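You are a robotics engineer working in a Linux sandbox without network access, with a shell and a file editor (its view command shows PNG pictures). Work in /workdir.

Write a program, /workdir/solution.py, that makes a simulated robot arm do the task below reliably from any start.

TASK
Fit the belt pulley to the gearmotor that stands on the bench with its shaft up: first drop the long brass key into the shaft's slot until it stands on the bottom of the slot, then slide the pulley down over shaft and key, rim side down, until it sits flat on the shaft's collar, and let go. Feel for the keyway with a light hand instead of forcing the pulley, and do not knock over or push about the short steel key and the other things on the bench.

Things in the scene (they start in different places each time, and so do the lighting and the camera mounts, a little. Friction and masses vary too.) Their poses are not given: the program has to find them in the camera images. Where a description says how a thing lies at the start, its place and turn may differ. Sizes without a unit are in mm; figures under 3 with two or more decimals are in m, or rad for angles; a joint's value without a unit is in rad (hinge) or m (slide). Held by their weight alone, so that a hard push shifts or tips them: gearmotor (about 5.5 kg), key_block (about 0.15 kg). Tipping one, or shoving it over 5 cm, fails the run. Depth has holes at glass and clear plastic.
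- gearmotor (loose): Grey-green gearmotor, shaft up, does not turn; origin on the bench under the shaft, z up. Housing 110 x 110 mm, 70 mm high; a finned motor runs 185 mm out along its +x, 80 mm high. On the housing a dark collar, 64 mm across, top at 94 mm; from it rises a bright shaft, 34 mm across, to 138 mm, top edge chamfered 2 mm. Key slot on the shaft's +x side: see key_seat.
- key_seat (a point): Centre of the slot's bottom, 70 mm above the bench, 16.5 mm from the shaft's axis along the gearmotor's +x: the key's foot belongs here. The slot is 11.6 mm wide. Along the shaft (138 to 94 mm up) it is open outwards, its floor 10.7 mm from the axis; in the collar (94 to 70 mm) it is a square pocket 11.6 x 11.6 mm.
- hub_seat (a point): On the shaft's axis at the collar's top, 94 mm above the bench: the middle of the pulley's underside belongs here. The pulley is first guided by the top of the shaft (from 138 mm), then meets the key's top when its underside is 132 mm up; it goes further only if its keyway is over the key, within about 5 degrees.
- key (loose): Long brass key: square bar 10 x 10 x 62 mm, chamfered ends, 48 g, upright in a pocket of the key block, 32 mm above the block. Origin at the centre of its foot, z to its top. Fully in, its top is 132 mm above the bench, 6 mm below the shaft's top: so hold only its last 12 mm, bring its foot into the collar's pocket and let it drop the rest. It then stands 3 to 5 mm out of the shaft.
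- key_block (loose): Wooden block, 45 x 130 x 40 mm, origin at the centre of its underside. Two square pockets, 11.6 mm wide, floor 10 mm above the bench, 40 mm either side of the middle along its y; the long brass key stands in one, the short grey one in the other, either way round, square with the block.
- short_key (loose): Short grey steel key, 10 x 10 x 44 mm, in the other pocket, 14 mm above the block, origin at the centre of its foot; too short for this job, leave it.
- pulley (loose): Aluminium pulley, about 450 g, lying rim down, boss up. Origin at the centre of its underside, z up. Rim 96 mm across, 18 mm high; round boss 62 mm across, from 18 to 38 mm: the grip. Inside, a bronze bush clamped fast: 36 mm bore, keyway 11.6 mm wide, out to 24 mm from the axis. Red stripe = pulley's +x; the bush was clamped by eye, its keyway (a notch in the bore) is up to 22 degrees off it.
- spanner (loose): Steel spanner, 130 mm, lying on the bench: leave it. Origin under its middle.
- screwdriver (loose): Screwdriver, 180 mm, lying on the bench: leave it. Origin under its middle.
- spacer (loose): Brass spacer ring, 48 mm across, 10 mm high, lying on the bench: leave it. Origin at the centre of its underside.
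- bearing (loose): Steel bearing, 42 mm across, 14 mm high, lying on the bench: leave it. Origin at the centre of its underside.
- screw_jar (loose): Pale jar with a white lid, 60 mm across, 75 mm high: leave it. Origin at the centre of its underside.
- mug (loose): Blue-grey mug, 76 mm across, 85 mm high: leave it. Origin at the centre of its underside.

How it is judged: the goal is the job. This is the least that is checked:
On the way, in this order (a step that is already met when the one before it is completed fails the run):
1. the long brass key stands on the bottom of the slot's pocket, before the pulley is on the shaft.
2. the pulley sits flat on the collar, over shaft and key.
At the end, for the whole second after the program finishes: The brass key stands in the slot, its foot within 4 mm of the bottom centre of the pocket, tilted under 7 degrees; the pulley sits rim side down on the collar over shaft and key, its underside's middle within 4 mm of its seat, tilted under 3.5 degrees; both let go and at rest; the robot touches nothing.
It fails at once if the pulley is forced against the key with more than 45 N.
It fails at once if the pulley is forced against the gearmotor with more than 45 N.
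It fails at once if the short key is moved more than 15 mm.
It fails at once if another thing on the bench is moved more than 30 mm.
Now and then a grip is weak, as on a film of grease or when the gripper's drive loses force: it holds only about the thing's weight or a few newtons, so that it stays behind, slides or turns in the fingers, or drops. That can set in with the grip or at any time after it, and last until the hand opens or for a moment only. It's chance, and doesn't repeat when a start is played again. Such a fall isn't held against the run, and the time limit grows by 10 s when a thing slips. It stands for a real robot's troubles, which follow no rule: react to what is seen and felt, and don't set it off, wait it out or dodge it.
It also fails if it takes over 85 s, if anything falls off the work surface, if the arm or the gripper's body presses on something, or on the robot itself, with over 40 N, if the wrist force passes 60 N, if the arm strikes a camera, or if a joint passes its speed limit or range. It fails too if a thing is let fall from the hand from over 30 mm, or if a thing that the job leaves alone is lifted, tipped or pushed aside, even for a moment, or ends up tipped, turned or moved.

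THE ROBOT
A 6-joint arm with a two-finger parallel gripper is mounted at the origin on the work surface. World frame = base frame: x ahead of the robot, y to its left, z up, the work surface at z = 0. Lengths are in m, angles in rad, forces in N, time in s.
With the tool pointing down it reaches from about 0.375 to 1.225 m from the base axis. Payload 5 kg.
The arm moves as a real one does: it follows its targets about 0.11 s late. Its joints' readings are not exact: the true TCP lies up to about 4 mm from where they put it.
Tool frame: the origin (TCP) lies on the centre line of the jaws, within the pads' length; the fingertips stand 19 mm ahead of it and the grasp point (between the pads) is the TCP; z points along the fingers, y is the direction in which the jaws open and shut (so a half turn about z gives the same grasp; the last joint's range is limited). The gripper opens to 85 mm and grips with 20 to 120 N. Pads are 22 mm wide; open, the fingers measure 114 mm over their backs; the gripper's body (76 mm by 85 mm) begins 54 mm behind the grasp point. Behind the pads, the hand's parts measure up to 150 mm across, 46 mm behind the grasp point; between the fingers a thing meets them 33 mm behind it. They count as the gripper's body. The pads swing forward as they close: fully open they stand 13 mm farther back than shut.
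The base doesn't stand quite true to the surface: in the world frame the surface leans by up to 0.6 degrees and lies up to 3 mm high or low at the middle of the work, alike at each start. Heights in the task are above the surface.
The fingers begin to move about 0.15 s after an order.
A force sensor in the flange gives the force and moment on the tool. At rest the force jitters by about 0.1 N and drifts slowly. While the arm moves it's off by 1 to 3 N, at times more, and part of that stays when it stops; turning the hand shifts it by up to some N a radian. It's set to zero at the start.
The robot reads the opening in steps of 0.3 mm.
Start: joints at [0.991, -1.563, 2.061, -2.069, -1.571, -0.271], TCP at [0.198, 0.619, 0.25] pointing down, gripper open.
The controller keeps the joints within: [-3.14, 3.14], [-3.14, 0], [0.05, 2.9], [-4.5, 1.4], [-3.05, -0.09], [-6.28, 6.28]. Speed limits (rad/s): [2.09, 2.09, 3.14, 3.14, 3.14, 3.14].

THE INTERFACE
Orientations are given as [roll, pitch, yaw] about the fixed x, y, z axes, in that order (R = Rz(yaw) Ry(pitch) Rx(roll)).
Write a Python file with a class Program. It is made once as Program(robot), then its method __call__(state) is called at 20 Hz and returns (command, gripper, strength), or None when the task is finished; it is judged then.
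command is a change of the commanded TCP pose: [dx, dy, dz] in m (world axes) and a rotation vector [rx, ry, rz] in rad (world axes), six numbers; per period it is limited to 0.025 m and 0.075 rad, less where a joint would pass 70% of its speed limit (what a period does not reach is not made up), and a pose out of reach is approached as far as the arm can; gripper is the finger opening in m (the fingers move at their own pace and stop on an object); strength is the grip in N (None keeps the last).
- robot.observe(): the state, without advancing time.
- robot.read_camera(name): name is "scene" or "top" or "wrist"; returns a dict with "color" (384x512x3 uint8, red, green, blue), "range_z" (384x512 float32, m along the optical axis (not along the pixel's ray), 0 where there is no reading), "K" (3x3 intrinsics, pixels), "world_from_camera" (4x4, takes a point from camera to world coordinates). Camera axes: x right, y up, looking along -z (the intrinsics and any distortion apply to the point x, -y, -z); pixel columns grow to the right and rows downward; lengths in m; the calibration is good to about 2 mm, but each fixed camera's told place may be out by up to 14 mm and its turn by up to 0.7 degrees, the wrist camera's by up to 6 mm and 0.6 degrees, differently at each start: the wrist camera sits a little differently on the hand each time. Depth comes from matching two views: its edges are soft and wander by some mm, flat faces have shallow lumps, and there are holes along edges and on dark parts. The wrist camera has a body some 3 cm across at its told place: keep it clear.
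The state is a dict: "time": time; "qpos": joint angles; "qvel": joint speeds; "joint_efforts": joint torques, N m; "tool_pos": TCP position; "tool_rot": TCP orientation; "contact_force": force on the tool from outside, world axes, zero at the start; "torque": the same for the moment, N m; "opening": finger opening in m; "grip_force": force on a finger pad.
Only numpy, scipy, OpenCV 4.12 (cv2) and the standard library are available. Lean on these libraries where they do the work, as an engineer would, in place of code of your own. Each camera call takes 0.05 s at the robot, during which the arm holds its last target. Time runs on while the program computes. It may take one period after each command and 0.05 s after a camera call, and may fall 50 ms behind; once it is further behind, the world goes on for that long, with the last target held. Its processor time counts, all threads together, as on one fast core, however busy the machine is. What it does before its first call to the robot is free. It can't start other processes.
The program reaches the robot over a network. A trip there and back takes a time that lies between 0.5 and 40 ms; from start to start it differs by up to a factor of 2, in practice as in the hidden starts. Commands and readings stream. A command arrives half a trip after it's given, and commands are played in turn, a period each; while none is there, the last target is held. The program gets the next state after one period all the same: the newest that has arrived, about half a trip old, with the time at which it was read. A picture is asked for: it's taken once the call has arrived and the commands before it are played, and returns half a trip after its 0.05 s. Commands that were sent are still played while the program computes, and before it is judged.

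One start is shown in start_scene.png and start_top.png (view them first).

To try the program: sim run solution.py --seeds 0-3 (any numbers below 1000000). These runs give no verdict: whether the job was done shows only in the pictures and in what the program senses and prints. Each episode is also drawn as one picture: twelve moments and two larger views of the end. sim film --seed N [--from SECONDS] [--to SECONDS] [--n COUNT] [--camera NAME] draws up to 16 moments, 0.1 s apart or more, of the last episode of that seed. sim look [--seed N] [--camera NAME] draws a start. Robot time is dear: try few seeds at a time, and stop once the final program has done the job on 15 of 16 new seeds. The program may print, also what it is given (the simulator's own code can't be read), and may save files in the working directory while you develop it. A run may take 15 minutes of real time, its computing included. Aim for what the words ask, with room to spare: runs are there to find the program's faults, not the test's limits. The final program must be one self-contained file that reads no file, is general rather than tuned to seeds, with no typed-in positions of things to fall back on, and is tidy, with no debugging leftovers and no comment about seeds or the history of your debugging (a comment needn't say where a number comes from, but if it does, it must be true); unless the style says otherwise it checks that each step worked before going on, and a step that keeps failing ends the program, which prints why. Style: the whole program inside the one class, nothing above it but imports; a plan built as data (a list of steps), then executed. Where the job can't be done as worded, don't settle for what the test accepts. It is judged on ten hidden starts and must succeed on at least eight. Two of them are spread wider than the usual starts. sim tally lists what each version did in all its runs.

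View /workdir/start_scene.png

View /workdir/start_top.png

```bash
cd /workdir; ls -la; sim --help; sim run --help; sim film --help; sim look --help; nproc; python3 -c "import numpy,scipy,cv2;print(numpy.__version__,scipy.__version__,cv2.__version__)"; python3 -c "import matplotlib"
```

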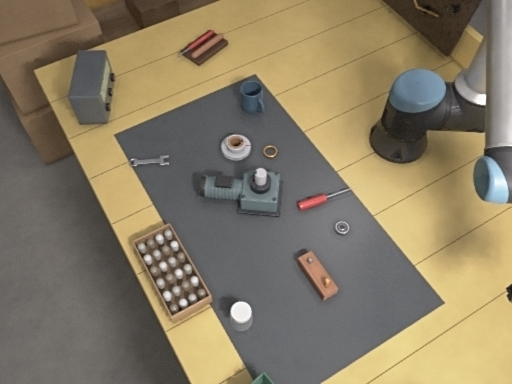

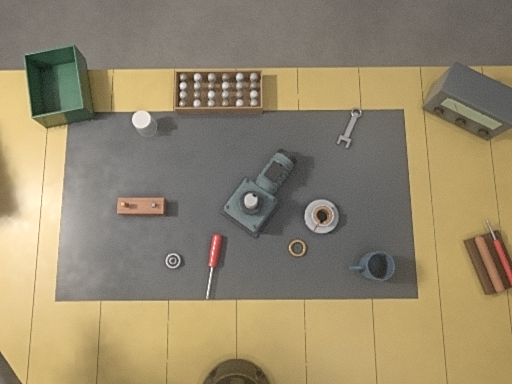

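```text
total 540
drwxr-xr-x  3 agent agent   4096 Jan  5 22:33 .
drwxr-xr-x 23 root  root    4096 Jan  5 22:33 ..
drwxr-xr-x  2 agent agent   4096 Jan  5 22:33 pics
-rw-r--r--  1 agent agent 263836 Jan  1  1970 start_scene.png
-rw-r--r--  1 agent agent 274323 Jan  1  1970 start_top.png
usage: sim [-h] {run,look,film,tally} ...

positional arguments:
  {run,look,film,tally}

options:
  -h, --help            show this help message and exit
usage: sim run [-h] [--seeds SEEDS] [--film] program

positional arguments:
  program

options:
  -h, --help     show this help message and exit
  --seeds SEEDS
  --film
usage: sim film [-h] [--seed SEED] [--from START] [--to STOP] [--n N]
                [--camera CAMERA]

options:
  -h, --help       show this help message and exit
  --seed SEED
  --from START
  --to STOP
  --n N
  --camera CAMERA
usage: sim look [-h] [--seed SEED] [--camera CAMERA]

options:
  -h, --help       show this help message and exit
  --seed SEED
  --camera CAMERA
4
2.3.5 1.16.1 4.12.0
Traceback (most recent call last):
  File "<string>", line 1, in <module>
    import matplotlib
ModuleNotFoundError: No module named 'matplotlib'
```

```bash
cd /workdir; mkdir -p d; cat > p0.py <<'E'
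import numpy as np, pickle, time, os
class Program:
    def __init__(s, robot):
        s.r=robot
    def __call__(s, st):
        print(st)
        d={n:s.r.read_camera(n) for n in ("scene","top","wrist")}
        d['st']=s.r.observe()
        for n in ("scene","top","wrist"): print(n,d[n].keys(),d[n]['K'],d[n]['world_from_camera'])
        pickle.dump(d,open('d/s_%d.pkl'%time.time_ns(),'wb'))
        return None
E
time sim run p0.py --seeds 0-1; ls d pics
```

```text
seed 0: ran (1.49 s)
  peaks (forces smoothed over 0.04 s; joint_speed as a share of its limit): {'wrist_N': 0.02, 'joint_speed': 0.0}
  printed:
    {'time': 0.0, 'qpos': array([ 0.99099441, -1.56330289,  2.06121028, -2.06879781, -1.5708007 ,
           -0.27101441]), 'qvel': array([ 0.0003019 , -0.00020106, -0.00023577, -0.00074309, -0.00019518,
           -0.00021717]), 'joint_efforts': array([ 4.41721418e-02, -4.20135991e+01, -4.15006882e+01, -4.13744767e+00,
           -2.72581093e-03,  2.25730692e-03]), 'tool_pos': array([0.19755592, 0.61926313, 0.2503413 ]), 'tool_rot': array([ 3.14156325e+00, -8.94917216e-05,  1.26200882e+00]), 'contact_force': array([0., 0., 0.]), 'torque': array([-3.11766288e-05, -4.38665128e-04,  2.65353098e-04]), 'grip_force': 0.0, 'opening': 0.085408}
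    scene dict_keys(['color', 'range_z', 'K', 'world_from_camera']) [[513.60743511   0.         249.27642112]
     [  0.         513.60743511 186.54636068]
     [  0.           0.           1.        ]] [[-0.85717617 -0.43005798  0.28337104  0.95255502]
     [ 0.51491874 -0.72670616  0.45470523  0.68324126]
     [ 0.01037787  0.53567555  0.84436012  1.3832358 ]
     [ 0.          0.          0.          1.        ]]
    top dict_keys(['color', 'range_z', 'K', 'world_from_camera']) [[420.33564098   0.         247.66370314]
     [  0.         420.33564098 193.26332967]
     [  0.           0.           1.        ]] [[-0.01298914  0.98418051 -0.17669186  0.34070429]
     [-0.99990664 -0.01203479  0.00647185 -0.03283233]
     [ 0.00424302  0.17675943  0.98424494  1.22015727]
     [ 0.          0.          0.          1.        ]]
    wrist dict_keys(['color', 'range_z', 'K', 'world_from_camera']) [[287.89464519   0.         252.48568733]
     [  0.         287.89464519 190.0529114 ]
     [  0.           0.           1.        ]] [[ 9.52672196e-01  2.91167173e-01  8.73920109e-02  2.34870705e-01]
     [-3.03998732e-01  9.13095823e-01  2.71736619e-01  6.84077233e-01]
     [-6.76496821e-04 -2.85442982e-01  9.58395454e-01  3.74457437e-01]
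     [ 0.00000000e+00  0.00000000e+00  0.00000000e+00  1.00000000e+00]]
seed 1: ran (1.5 s)
  peaks (forces smoothed over 0.04 s; joint_speed as a share of its limit): {'wrist_N': 0.02, 'joint_speed': 0.0}
  printed:
    {'time': 0.0, 'qpos': array([ 0.99100111, -1.56329674,  2.06120093, -2.06880449, -1.5707988 ,
           -0.27099668]), 'qvel': array([-0.00021681,  0.0001646 , -0.00012514, -0.00046213,  0.00124822,
            0.00043732]), 'joint_efforts': array([ 4.53468578e-02, -4.20207026e+01, -4.14980070e+01, -4.13664319e+00,
            3.26027995e-03,  5.13503964e-03]), 'tool_pos': array([0.19755535, 0.61927086, 0.25034407]), 'tool_rot': array([ 3.14156244e+00, -9.95207449e-05,  1.26199779e+00]), 'contact_force': array([0., 0., 0.]), 'torque': array([0.00508438, 0.00338939, 0.00191585]), 'grip_force': 0.0, 'opening': 0.085408}
    scene dict_keys(['color', 'range_z', 'K', 'world_from_camera']) [[513.60743511   0.         249.27642112]
     [  0.         513.60743511 186.54636068]
     [  0.           0.           1.        ]] [[-0.84849401 -0.44722966  0.28291967  0.95885586]
     [ 0.52919986 -0.71940549  0.4498925   0.66401832]
     [ 0.0023287   0.53145214  0.84708512  1.33726664]
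     [ 0.          0.          0.          1.        ]]
    top dict_keys(['color', 'range_z', 'K', 'world_from_camera']) [[420.33564098   0.         247.66370314]
     [  0.         420.33564098 193.26332967]
     [  0.           0.           1.        ]] [[-0.01956196  0.9824275  -0.18561662  0.31328923]
     [-0.9997867  -0.02045156 -0.00287897 -0.01919336]
     [-0.00662452  0.18552071  0.98261802  1.23479381]
     [ 0.          0.          0.          1.        ]]
    wrist dict_keys(['color', 'range_z', 'K', 'world_from_camera']) [[287.89464519   0.         252.48568733]
     [  0.         287.89464519 190.0529114 ]
     [  0.           0.           1.        ]] [[ 9.52672196e-01  2.91167173e-01  8.73920109e-02  2.34873438e-01]
     [-3.03998732e-01  9.13095823e-01  2.71736619e-01  6.84075648e-01]
     [-6.76496821e-04 -2.85442982e-01  9.58395454e-01  3.74448079e-01]
     [ 0.00000000e+00  0.00000000e+00  0.00000000e+00  1.00000000e+00]]
2 run
d:
s_1799188440269877684.pkl
s_1799188440282395613.pkl

pics:

real	0m3.700s
user	0m0.027s
sys	0m0.000s
```

```bash
cd /workdir; sed -i '/print/d' p0.py; sim run p0.py --seeds 2-23 | tail -1; ls d pics; cat > v.py <<'E'
import pickle,glob,numpy as np,cv2
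fs=sorted(glob.glob('d/s_*.pkl'))
D=[pickle.load(open(f,'rb')) for f in fs]
ims=[d['top']['color'][60:340,:,::-1] for d in D[:12]]
cv2.imwrite('a.png',np.vstack([np.hstack(ims[i:i+3]) for i in range(0,12,3)]))
def cloud(c):
    K=c['K'];z=c['range_z'];v,u=np.mgrid[:384,:512]
    p=np.stack([(u-K[0,2])/K[0,0]*z,-(v-K[1,2])/K[1,1]*z,-z],-1)
    T=c['world_from_camera'];return p@T[:3,:3].T+T[:3,3]
d=D[0];o=[]
for n in ('top','scene','wrist'):
    P=cloud(d[n]);h=cv2.applyColorMap(np.clip((P[...,2]+.02)/.17*255,0,255).astype('u1'),cv2.COLORMAP_TURBO);h[d[n]['range_z']==0]=0
    o.append(np.vstack([d[n]['color'][...,::-1],h]))
cv2.imwrite('b.png',np.hstack(o))
E
python3 v.py
```

View /workdir/a.png

View /workdir/b.png

```text
22 run
d:
s_1799188440269877684.pkl
s_1799188440282395613.pkl
s_1799188456262278305.pkl
s_1799188456399299519.pkl
s_1799188456511890867.pkl
s_1799188456614524260.pkl
s_1799188460285173049.pkl
s_1799188460354443613.pkl
s_1799188460604888656.pkl
s_1799188460834115897.pkl
s_1799188464299682941.pkl
s_1799188464337350607.pkl
s_1799188464584764096.pkl
s_1799188465109373018.pkl
s_1799188468192849693.pkl
s_1799188468471394028.pkl
s_1799188468516110814.pkl
s_1799188469629928554.pkl
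s_1799188472180901925.pkl
s_1799188472940369567.pkl
s_1799188473003080130.pkl
s_1799188474269653068.pkl
s_1799188475901768250.pkl
s_1799188476696158464.pkl

pics:
```

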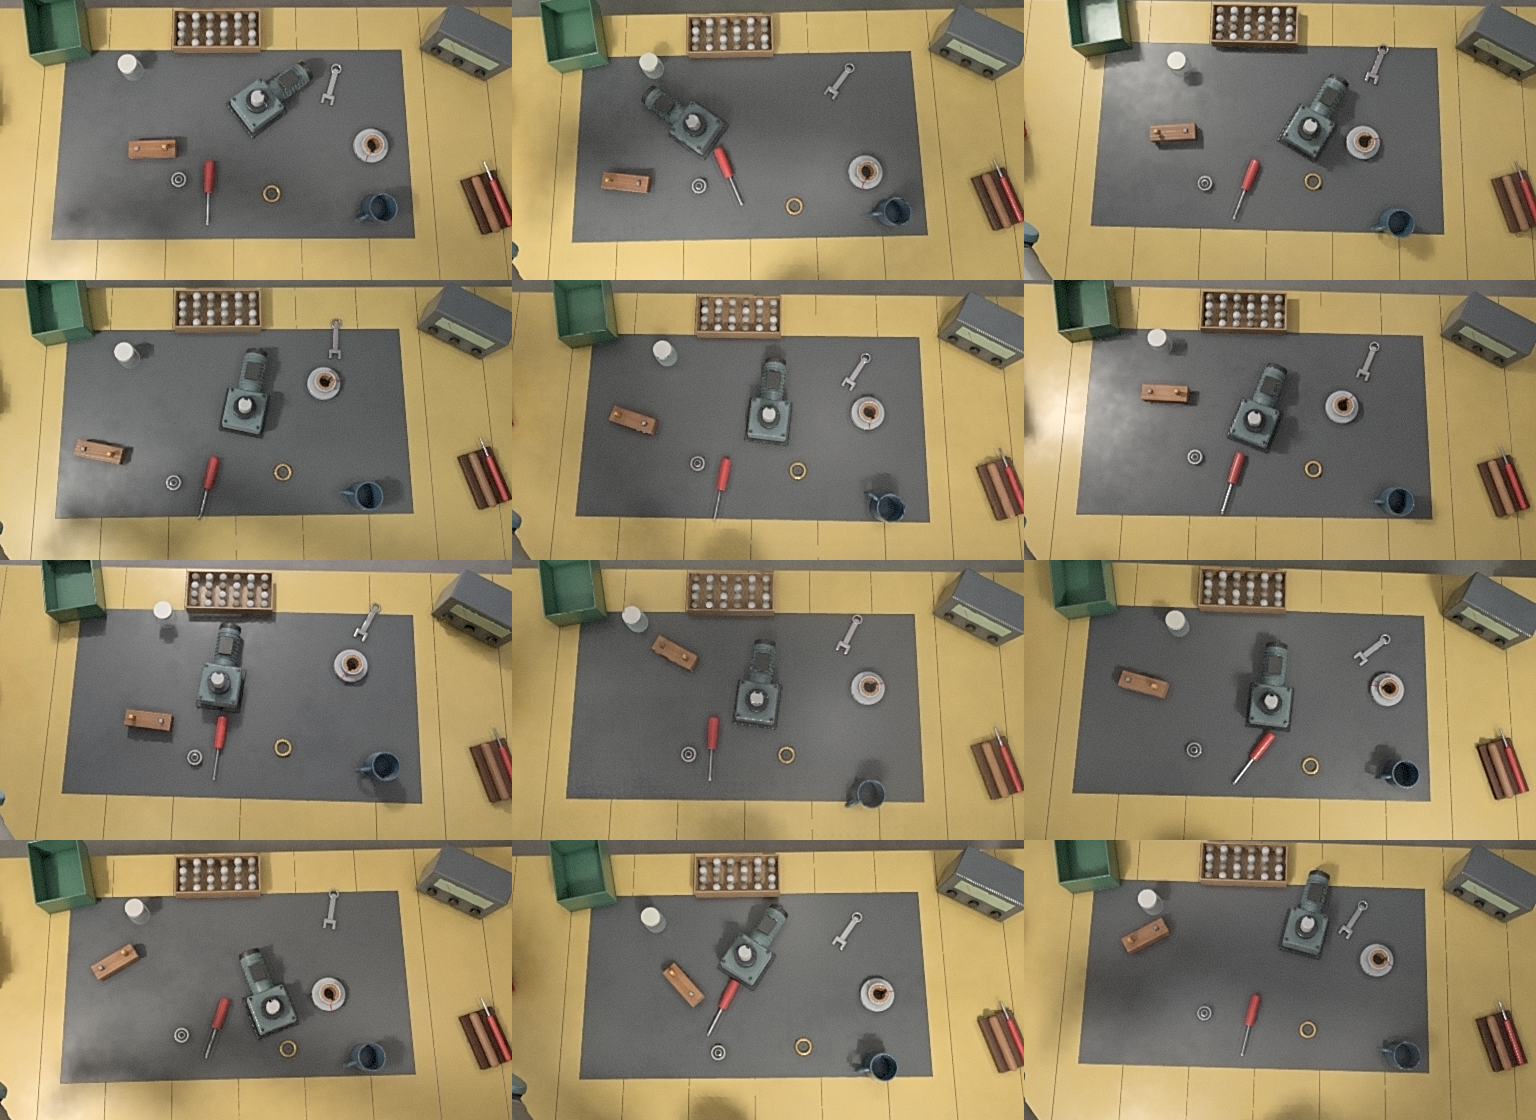

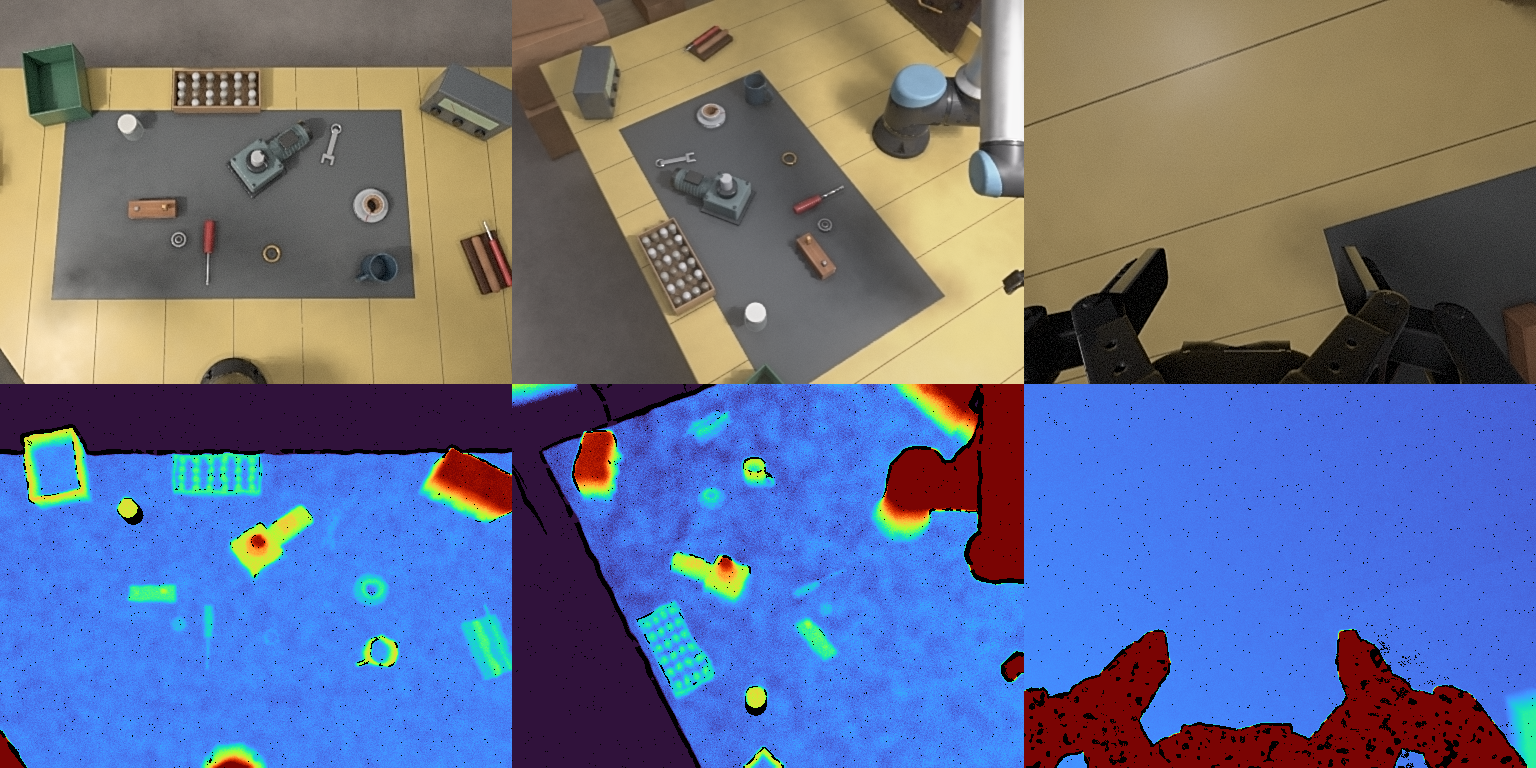

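```bash
cd /workdir; cat > base.py <<'E'
import numpy as np, cv2, pickle, time
from scipy import ndimage
from scipy.spatial.transform import Rotation
class Base:
    @staticmethod
    def cloud(c):
        K=c['K'];z=c['range_z'];v,u=np.mgrid[:384,:512]
        p=np.stack([(u-K[0,2])/K[0,0]*z,-(v-K[1,2])/K[1,1]*z,-z],-1)
        T=c['world_from_camera'];return p@T[:3,:3].T+T[:3,3]
    def survey(s,c):
        ok=c['range_z']>0
        P=s.cloud(c)[ok]; col=c['color'][ok].astype('f4')
        q=P[::23]; pl=np.zeros(3)
        A=np.c_[q[:,:2],np.ones(len(q))]
        for tol in (.04,.015,.007,.005):
            m=abs(q[:,2]-A@pl)<tol; pl=np.linalg.lstsq(A[m],q[m,2],rcond=None)[0]
        h=P[:,2]-P[:,:2]@pl[:2]-pl[2]
        g=.004;o=np.array([.15,-.75]);n=(250,375)
        ij=np.round((P[:,:2]-o)/g).astype(int);m=((ij>=0)&(ij<n)).all(1)
        H=np.zeros(n,'f4');np.maximum.at(H,tuple(ij[m].T),h[m].astype('f4'))
        def motor(x,y):
            r=np.hypot(x,y)
            return np.select([r<.017,r<.032,(abs(x)<.055)&(abs(y)<.055),(x>0)&(x<.185)&(abs(y)<.032)],[.138,.094,.07,.075],0)
        def pulley(x,y):
            r=np.hypot(x,y);return np.select([r<.018,r<.031,r<.048],[.01,.038,.018],0)
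        def block(x,y): return .04*((abs(x)<.0225)&(abs(y)<.065))
        out={}
        for name,f,R,ang in (('motor',motor,50,np.arange(0,360,10)),('pulley',pulley,16,[0]),('block',block,22,np.arange(0,180,10))):
            x,y=np.mgrid[-R:R+1,-R:R+1]*g;S=[]
            for a in np.radians(ang):
                t=f(x*np.cos(a)+y*np.sin(a),-x*np.sin(a)+y*np.cos(a)).astype('f4')
                mk=cv2.dilate((t>0).astype('f4'),np.ones((7,7)))
                t=cv2.GaussianBlur(t,(0,0),1.)
                S.append(cv2.matchTemplate(H,t,cv2.TM_SQDIFF,mask=mk)/(t*t).sum())
            S=np.array(S);k,i,j=np.unravel_index(S.argmin(),S.shape)
            b=S[k,i,j];S[:,max(i-15,0):i+15,max(j-15,0):j+15]=9
            out[name]=np.r_[o+g*np.array([i+R,j+R]),np.radians(ang[k]),b,S.min()]
        return out,pl,H
E
cat > v.py <<'E'
import glob
from base import *
np.set_printoptions(precision=3,suppress=True,linewidth=200)
cv2.setNumThreads(1)
for f in sorted(glob.glob('d/s_*.pkl')):
    d=pickle.load(open(f,'rb'));t=time.time();o,pl,H=Base().survey(d['top']);print(*o.values(),pl,round(time.time()-t,2))
E
python3 v.py
```

```text
[ 0.626 -0.066  5.411  0.096  0.369] [ 0.518 -0.394  0.     0.13   0.582] [0.51  0.23  0.    0.071 0.275] [-0.001 -0.001  0.008] 0.33
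[0.558 0.17  0.873 0.1   0.39 ] [ 0.426 -0.318  0.     0.136  0.581] [0.406 0.374 2.967 0.112 0.325] [-0.002  0.007 -0.008] 0.32
[ 0.534 -0.122  5.76   0.055  0.356] [ 0.51  -0.286  0.     0.105  0.55 ] [0.526 0.27  0.175 0.125 0.293] [-0.    -0.011  0.011] 0.31
[ 0.542 -0.03   6.109  0.086  0.357] [ 0.63  -0.266  0.     0.135  0.562] [0.438 0.386 2.967 0.119 0.285] [ 0.001 -0.002 -0.007] 0.29
[ 0.522 -0.038  6.109  0.076  0.358] [ 0.55  -0.338  0.     0.136  0.611] [0.522 0.35  2.793 0.141 0.302] [-0.003 -0.002 -0.003] 0.31
[0.522 0.014 5.934 0.06  0.363] [ 0.586 -0.246  0.     0.123  0.522] [0.614 0.278 0.    0.13  0.27 ] [ 0.007 -0.     0.007] 0.31
[0.562 0.066 6.109 0.106 0.348] [ 0.642 -0.314  0.     0.132  0.528] [0.462 0.266 2.967 0.111 0.308] [ 0.01  -0.004 -0.006] 0.32
[ 0.522 -0.034  6.109  0.069  0.332] [ 0.574 -0.358  0.     0.142  0.576] [0.666 0.206 2.618 0.114 0.262] [ 0.004 -0.011  0.001] 0.31
[ 0.51  -0.042  6.109  0.077  0.338] [ 0.57  -0.394  0.     0.108  0.608] [0.566 0.322 2.967 0.129 0.259] [ 0.002 -0.003  0.009] 0.33
[ 0.454 -0.094  0.349  0.04   0.345] [ 0.502 -0.266  0.     0.093  0.545] [0.61  0.362 0.524 0.157 0.312] [ 0.004 -0.004  0.001] 0.32
[0.574 0.022 5.76  0.095 0.39 ] [ 0.474 -0.358  0.     0.116  0.59 ] [0.506 0.21  2.269 0.089 0.293] [-0.005 -0.004  0.005] 0.33
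[ 0.65  -0.138  6.109  0.107  0.376] [ 0.574 -0.354  0.     0.152  0.496] [0.63  0.334 0.524 0.178 0.289] [-0.001  0.006 -0.003] 0.32
[ 0.598 -0.042  5.76   0.095  0.389] [ 0.466 -0.414  0.     0.103  0.593] [0.554 0.41  0.    0.165 0.3  ] [ 0.007  0.004 -0.005] 0.32
[0.59  0.062 5.585 0.083 0.378] [ 0.474 -0.278  0.     0.116  0.514] [0.486 0.362 2.618 0.125 0.282] [ 0.011 -0.     0.002] 0.31
[0.498 0.034 5.411 0.088 0.372] [ 0.546 -0.394  0.     0.154  0.562] [0.534 0.23  0.175 0.153 0.314] [-0.005  0.002  0.005] 0.3
[0.578 0.098 0.873 0.08  0.384] [ 0.614 -0.158  0.     0.099  0.545] [0.41  0.238 2.967 0.059 0.255] [ 0.002 -0.005  0.007] 0.32
[ 0.494 -0.054  6.109  0.09   0.332] [ 0.394 -0.394  0.     0.101  0.556] [0.578 0.314 0.349 0.206 0.328] [ 0.002 -0.011  0.001] 0.33
[ 0.494 -0.05   6.109  0.089  0.342] [ 0.426 -0.406  0.     0.139  0.56 ] [0.55  0.254 0.    0.096 0.286] [-0.004  0.001 -0.002] 0.32
[0.582 0.078 5.934 0.077 0.346] [ 0.534 -0.23   0.     0.075  0.553] [0.526 0.258 2.967 0.138 0.255] [ 0.002  0.004 -0.006] 0.31
[ 0.538 -0.034  5.411  0.088  0.373] [ 0.57  -0.362  0.     0.117  0.619] [0.554 0.302 0.    0.127 0.279] [ 0.004  0.001 -0.012] 0.32
[ 0.53  -0.11   0.175  0.057  0.333] [ 0.398 -0.322  0.     0.111  0.558] [0.386 0.182 0.175 0.068 0.305] [-0.003 -0.013  0.018] 0.33
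[ 0.45  -0.054  5.585  0.064  0.376] [ 0.394 -0.31   0.     0.101  0.588] [0.582 0.226 2.793 0.121 0.282] [0.009 0.005 0.009] 0.32
[ 0.61  -0.042  5.76   0.109  0.401] [ 0.582 -0.318  0.     0.11   0.611] [0.434 0.226 2.967 0.088 0.261] [ 0.005 -0.001  0.005] 0.32
[0.466 0.042 5.76  0.063 0.362] [ 0.482 -0.318  0.     0.121  0.521] [0.646 0.25  2.967 0.169 0.277] [ 0.003 -0.003  0.002] 0.31
```

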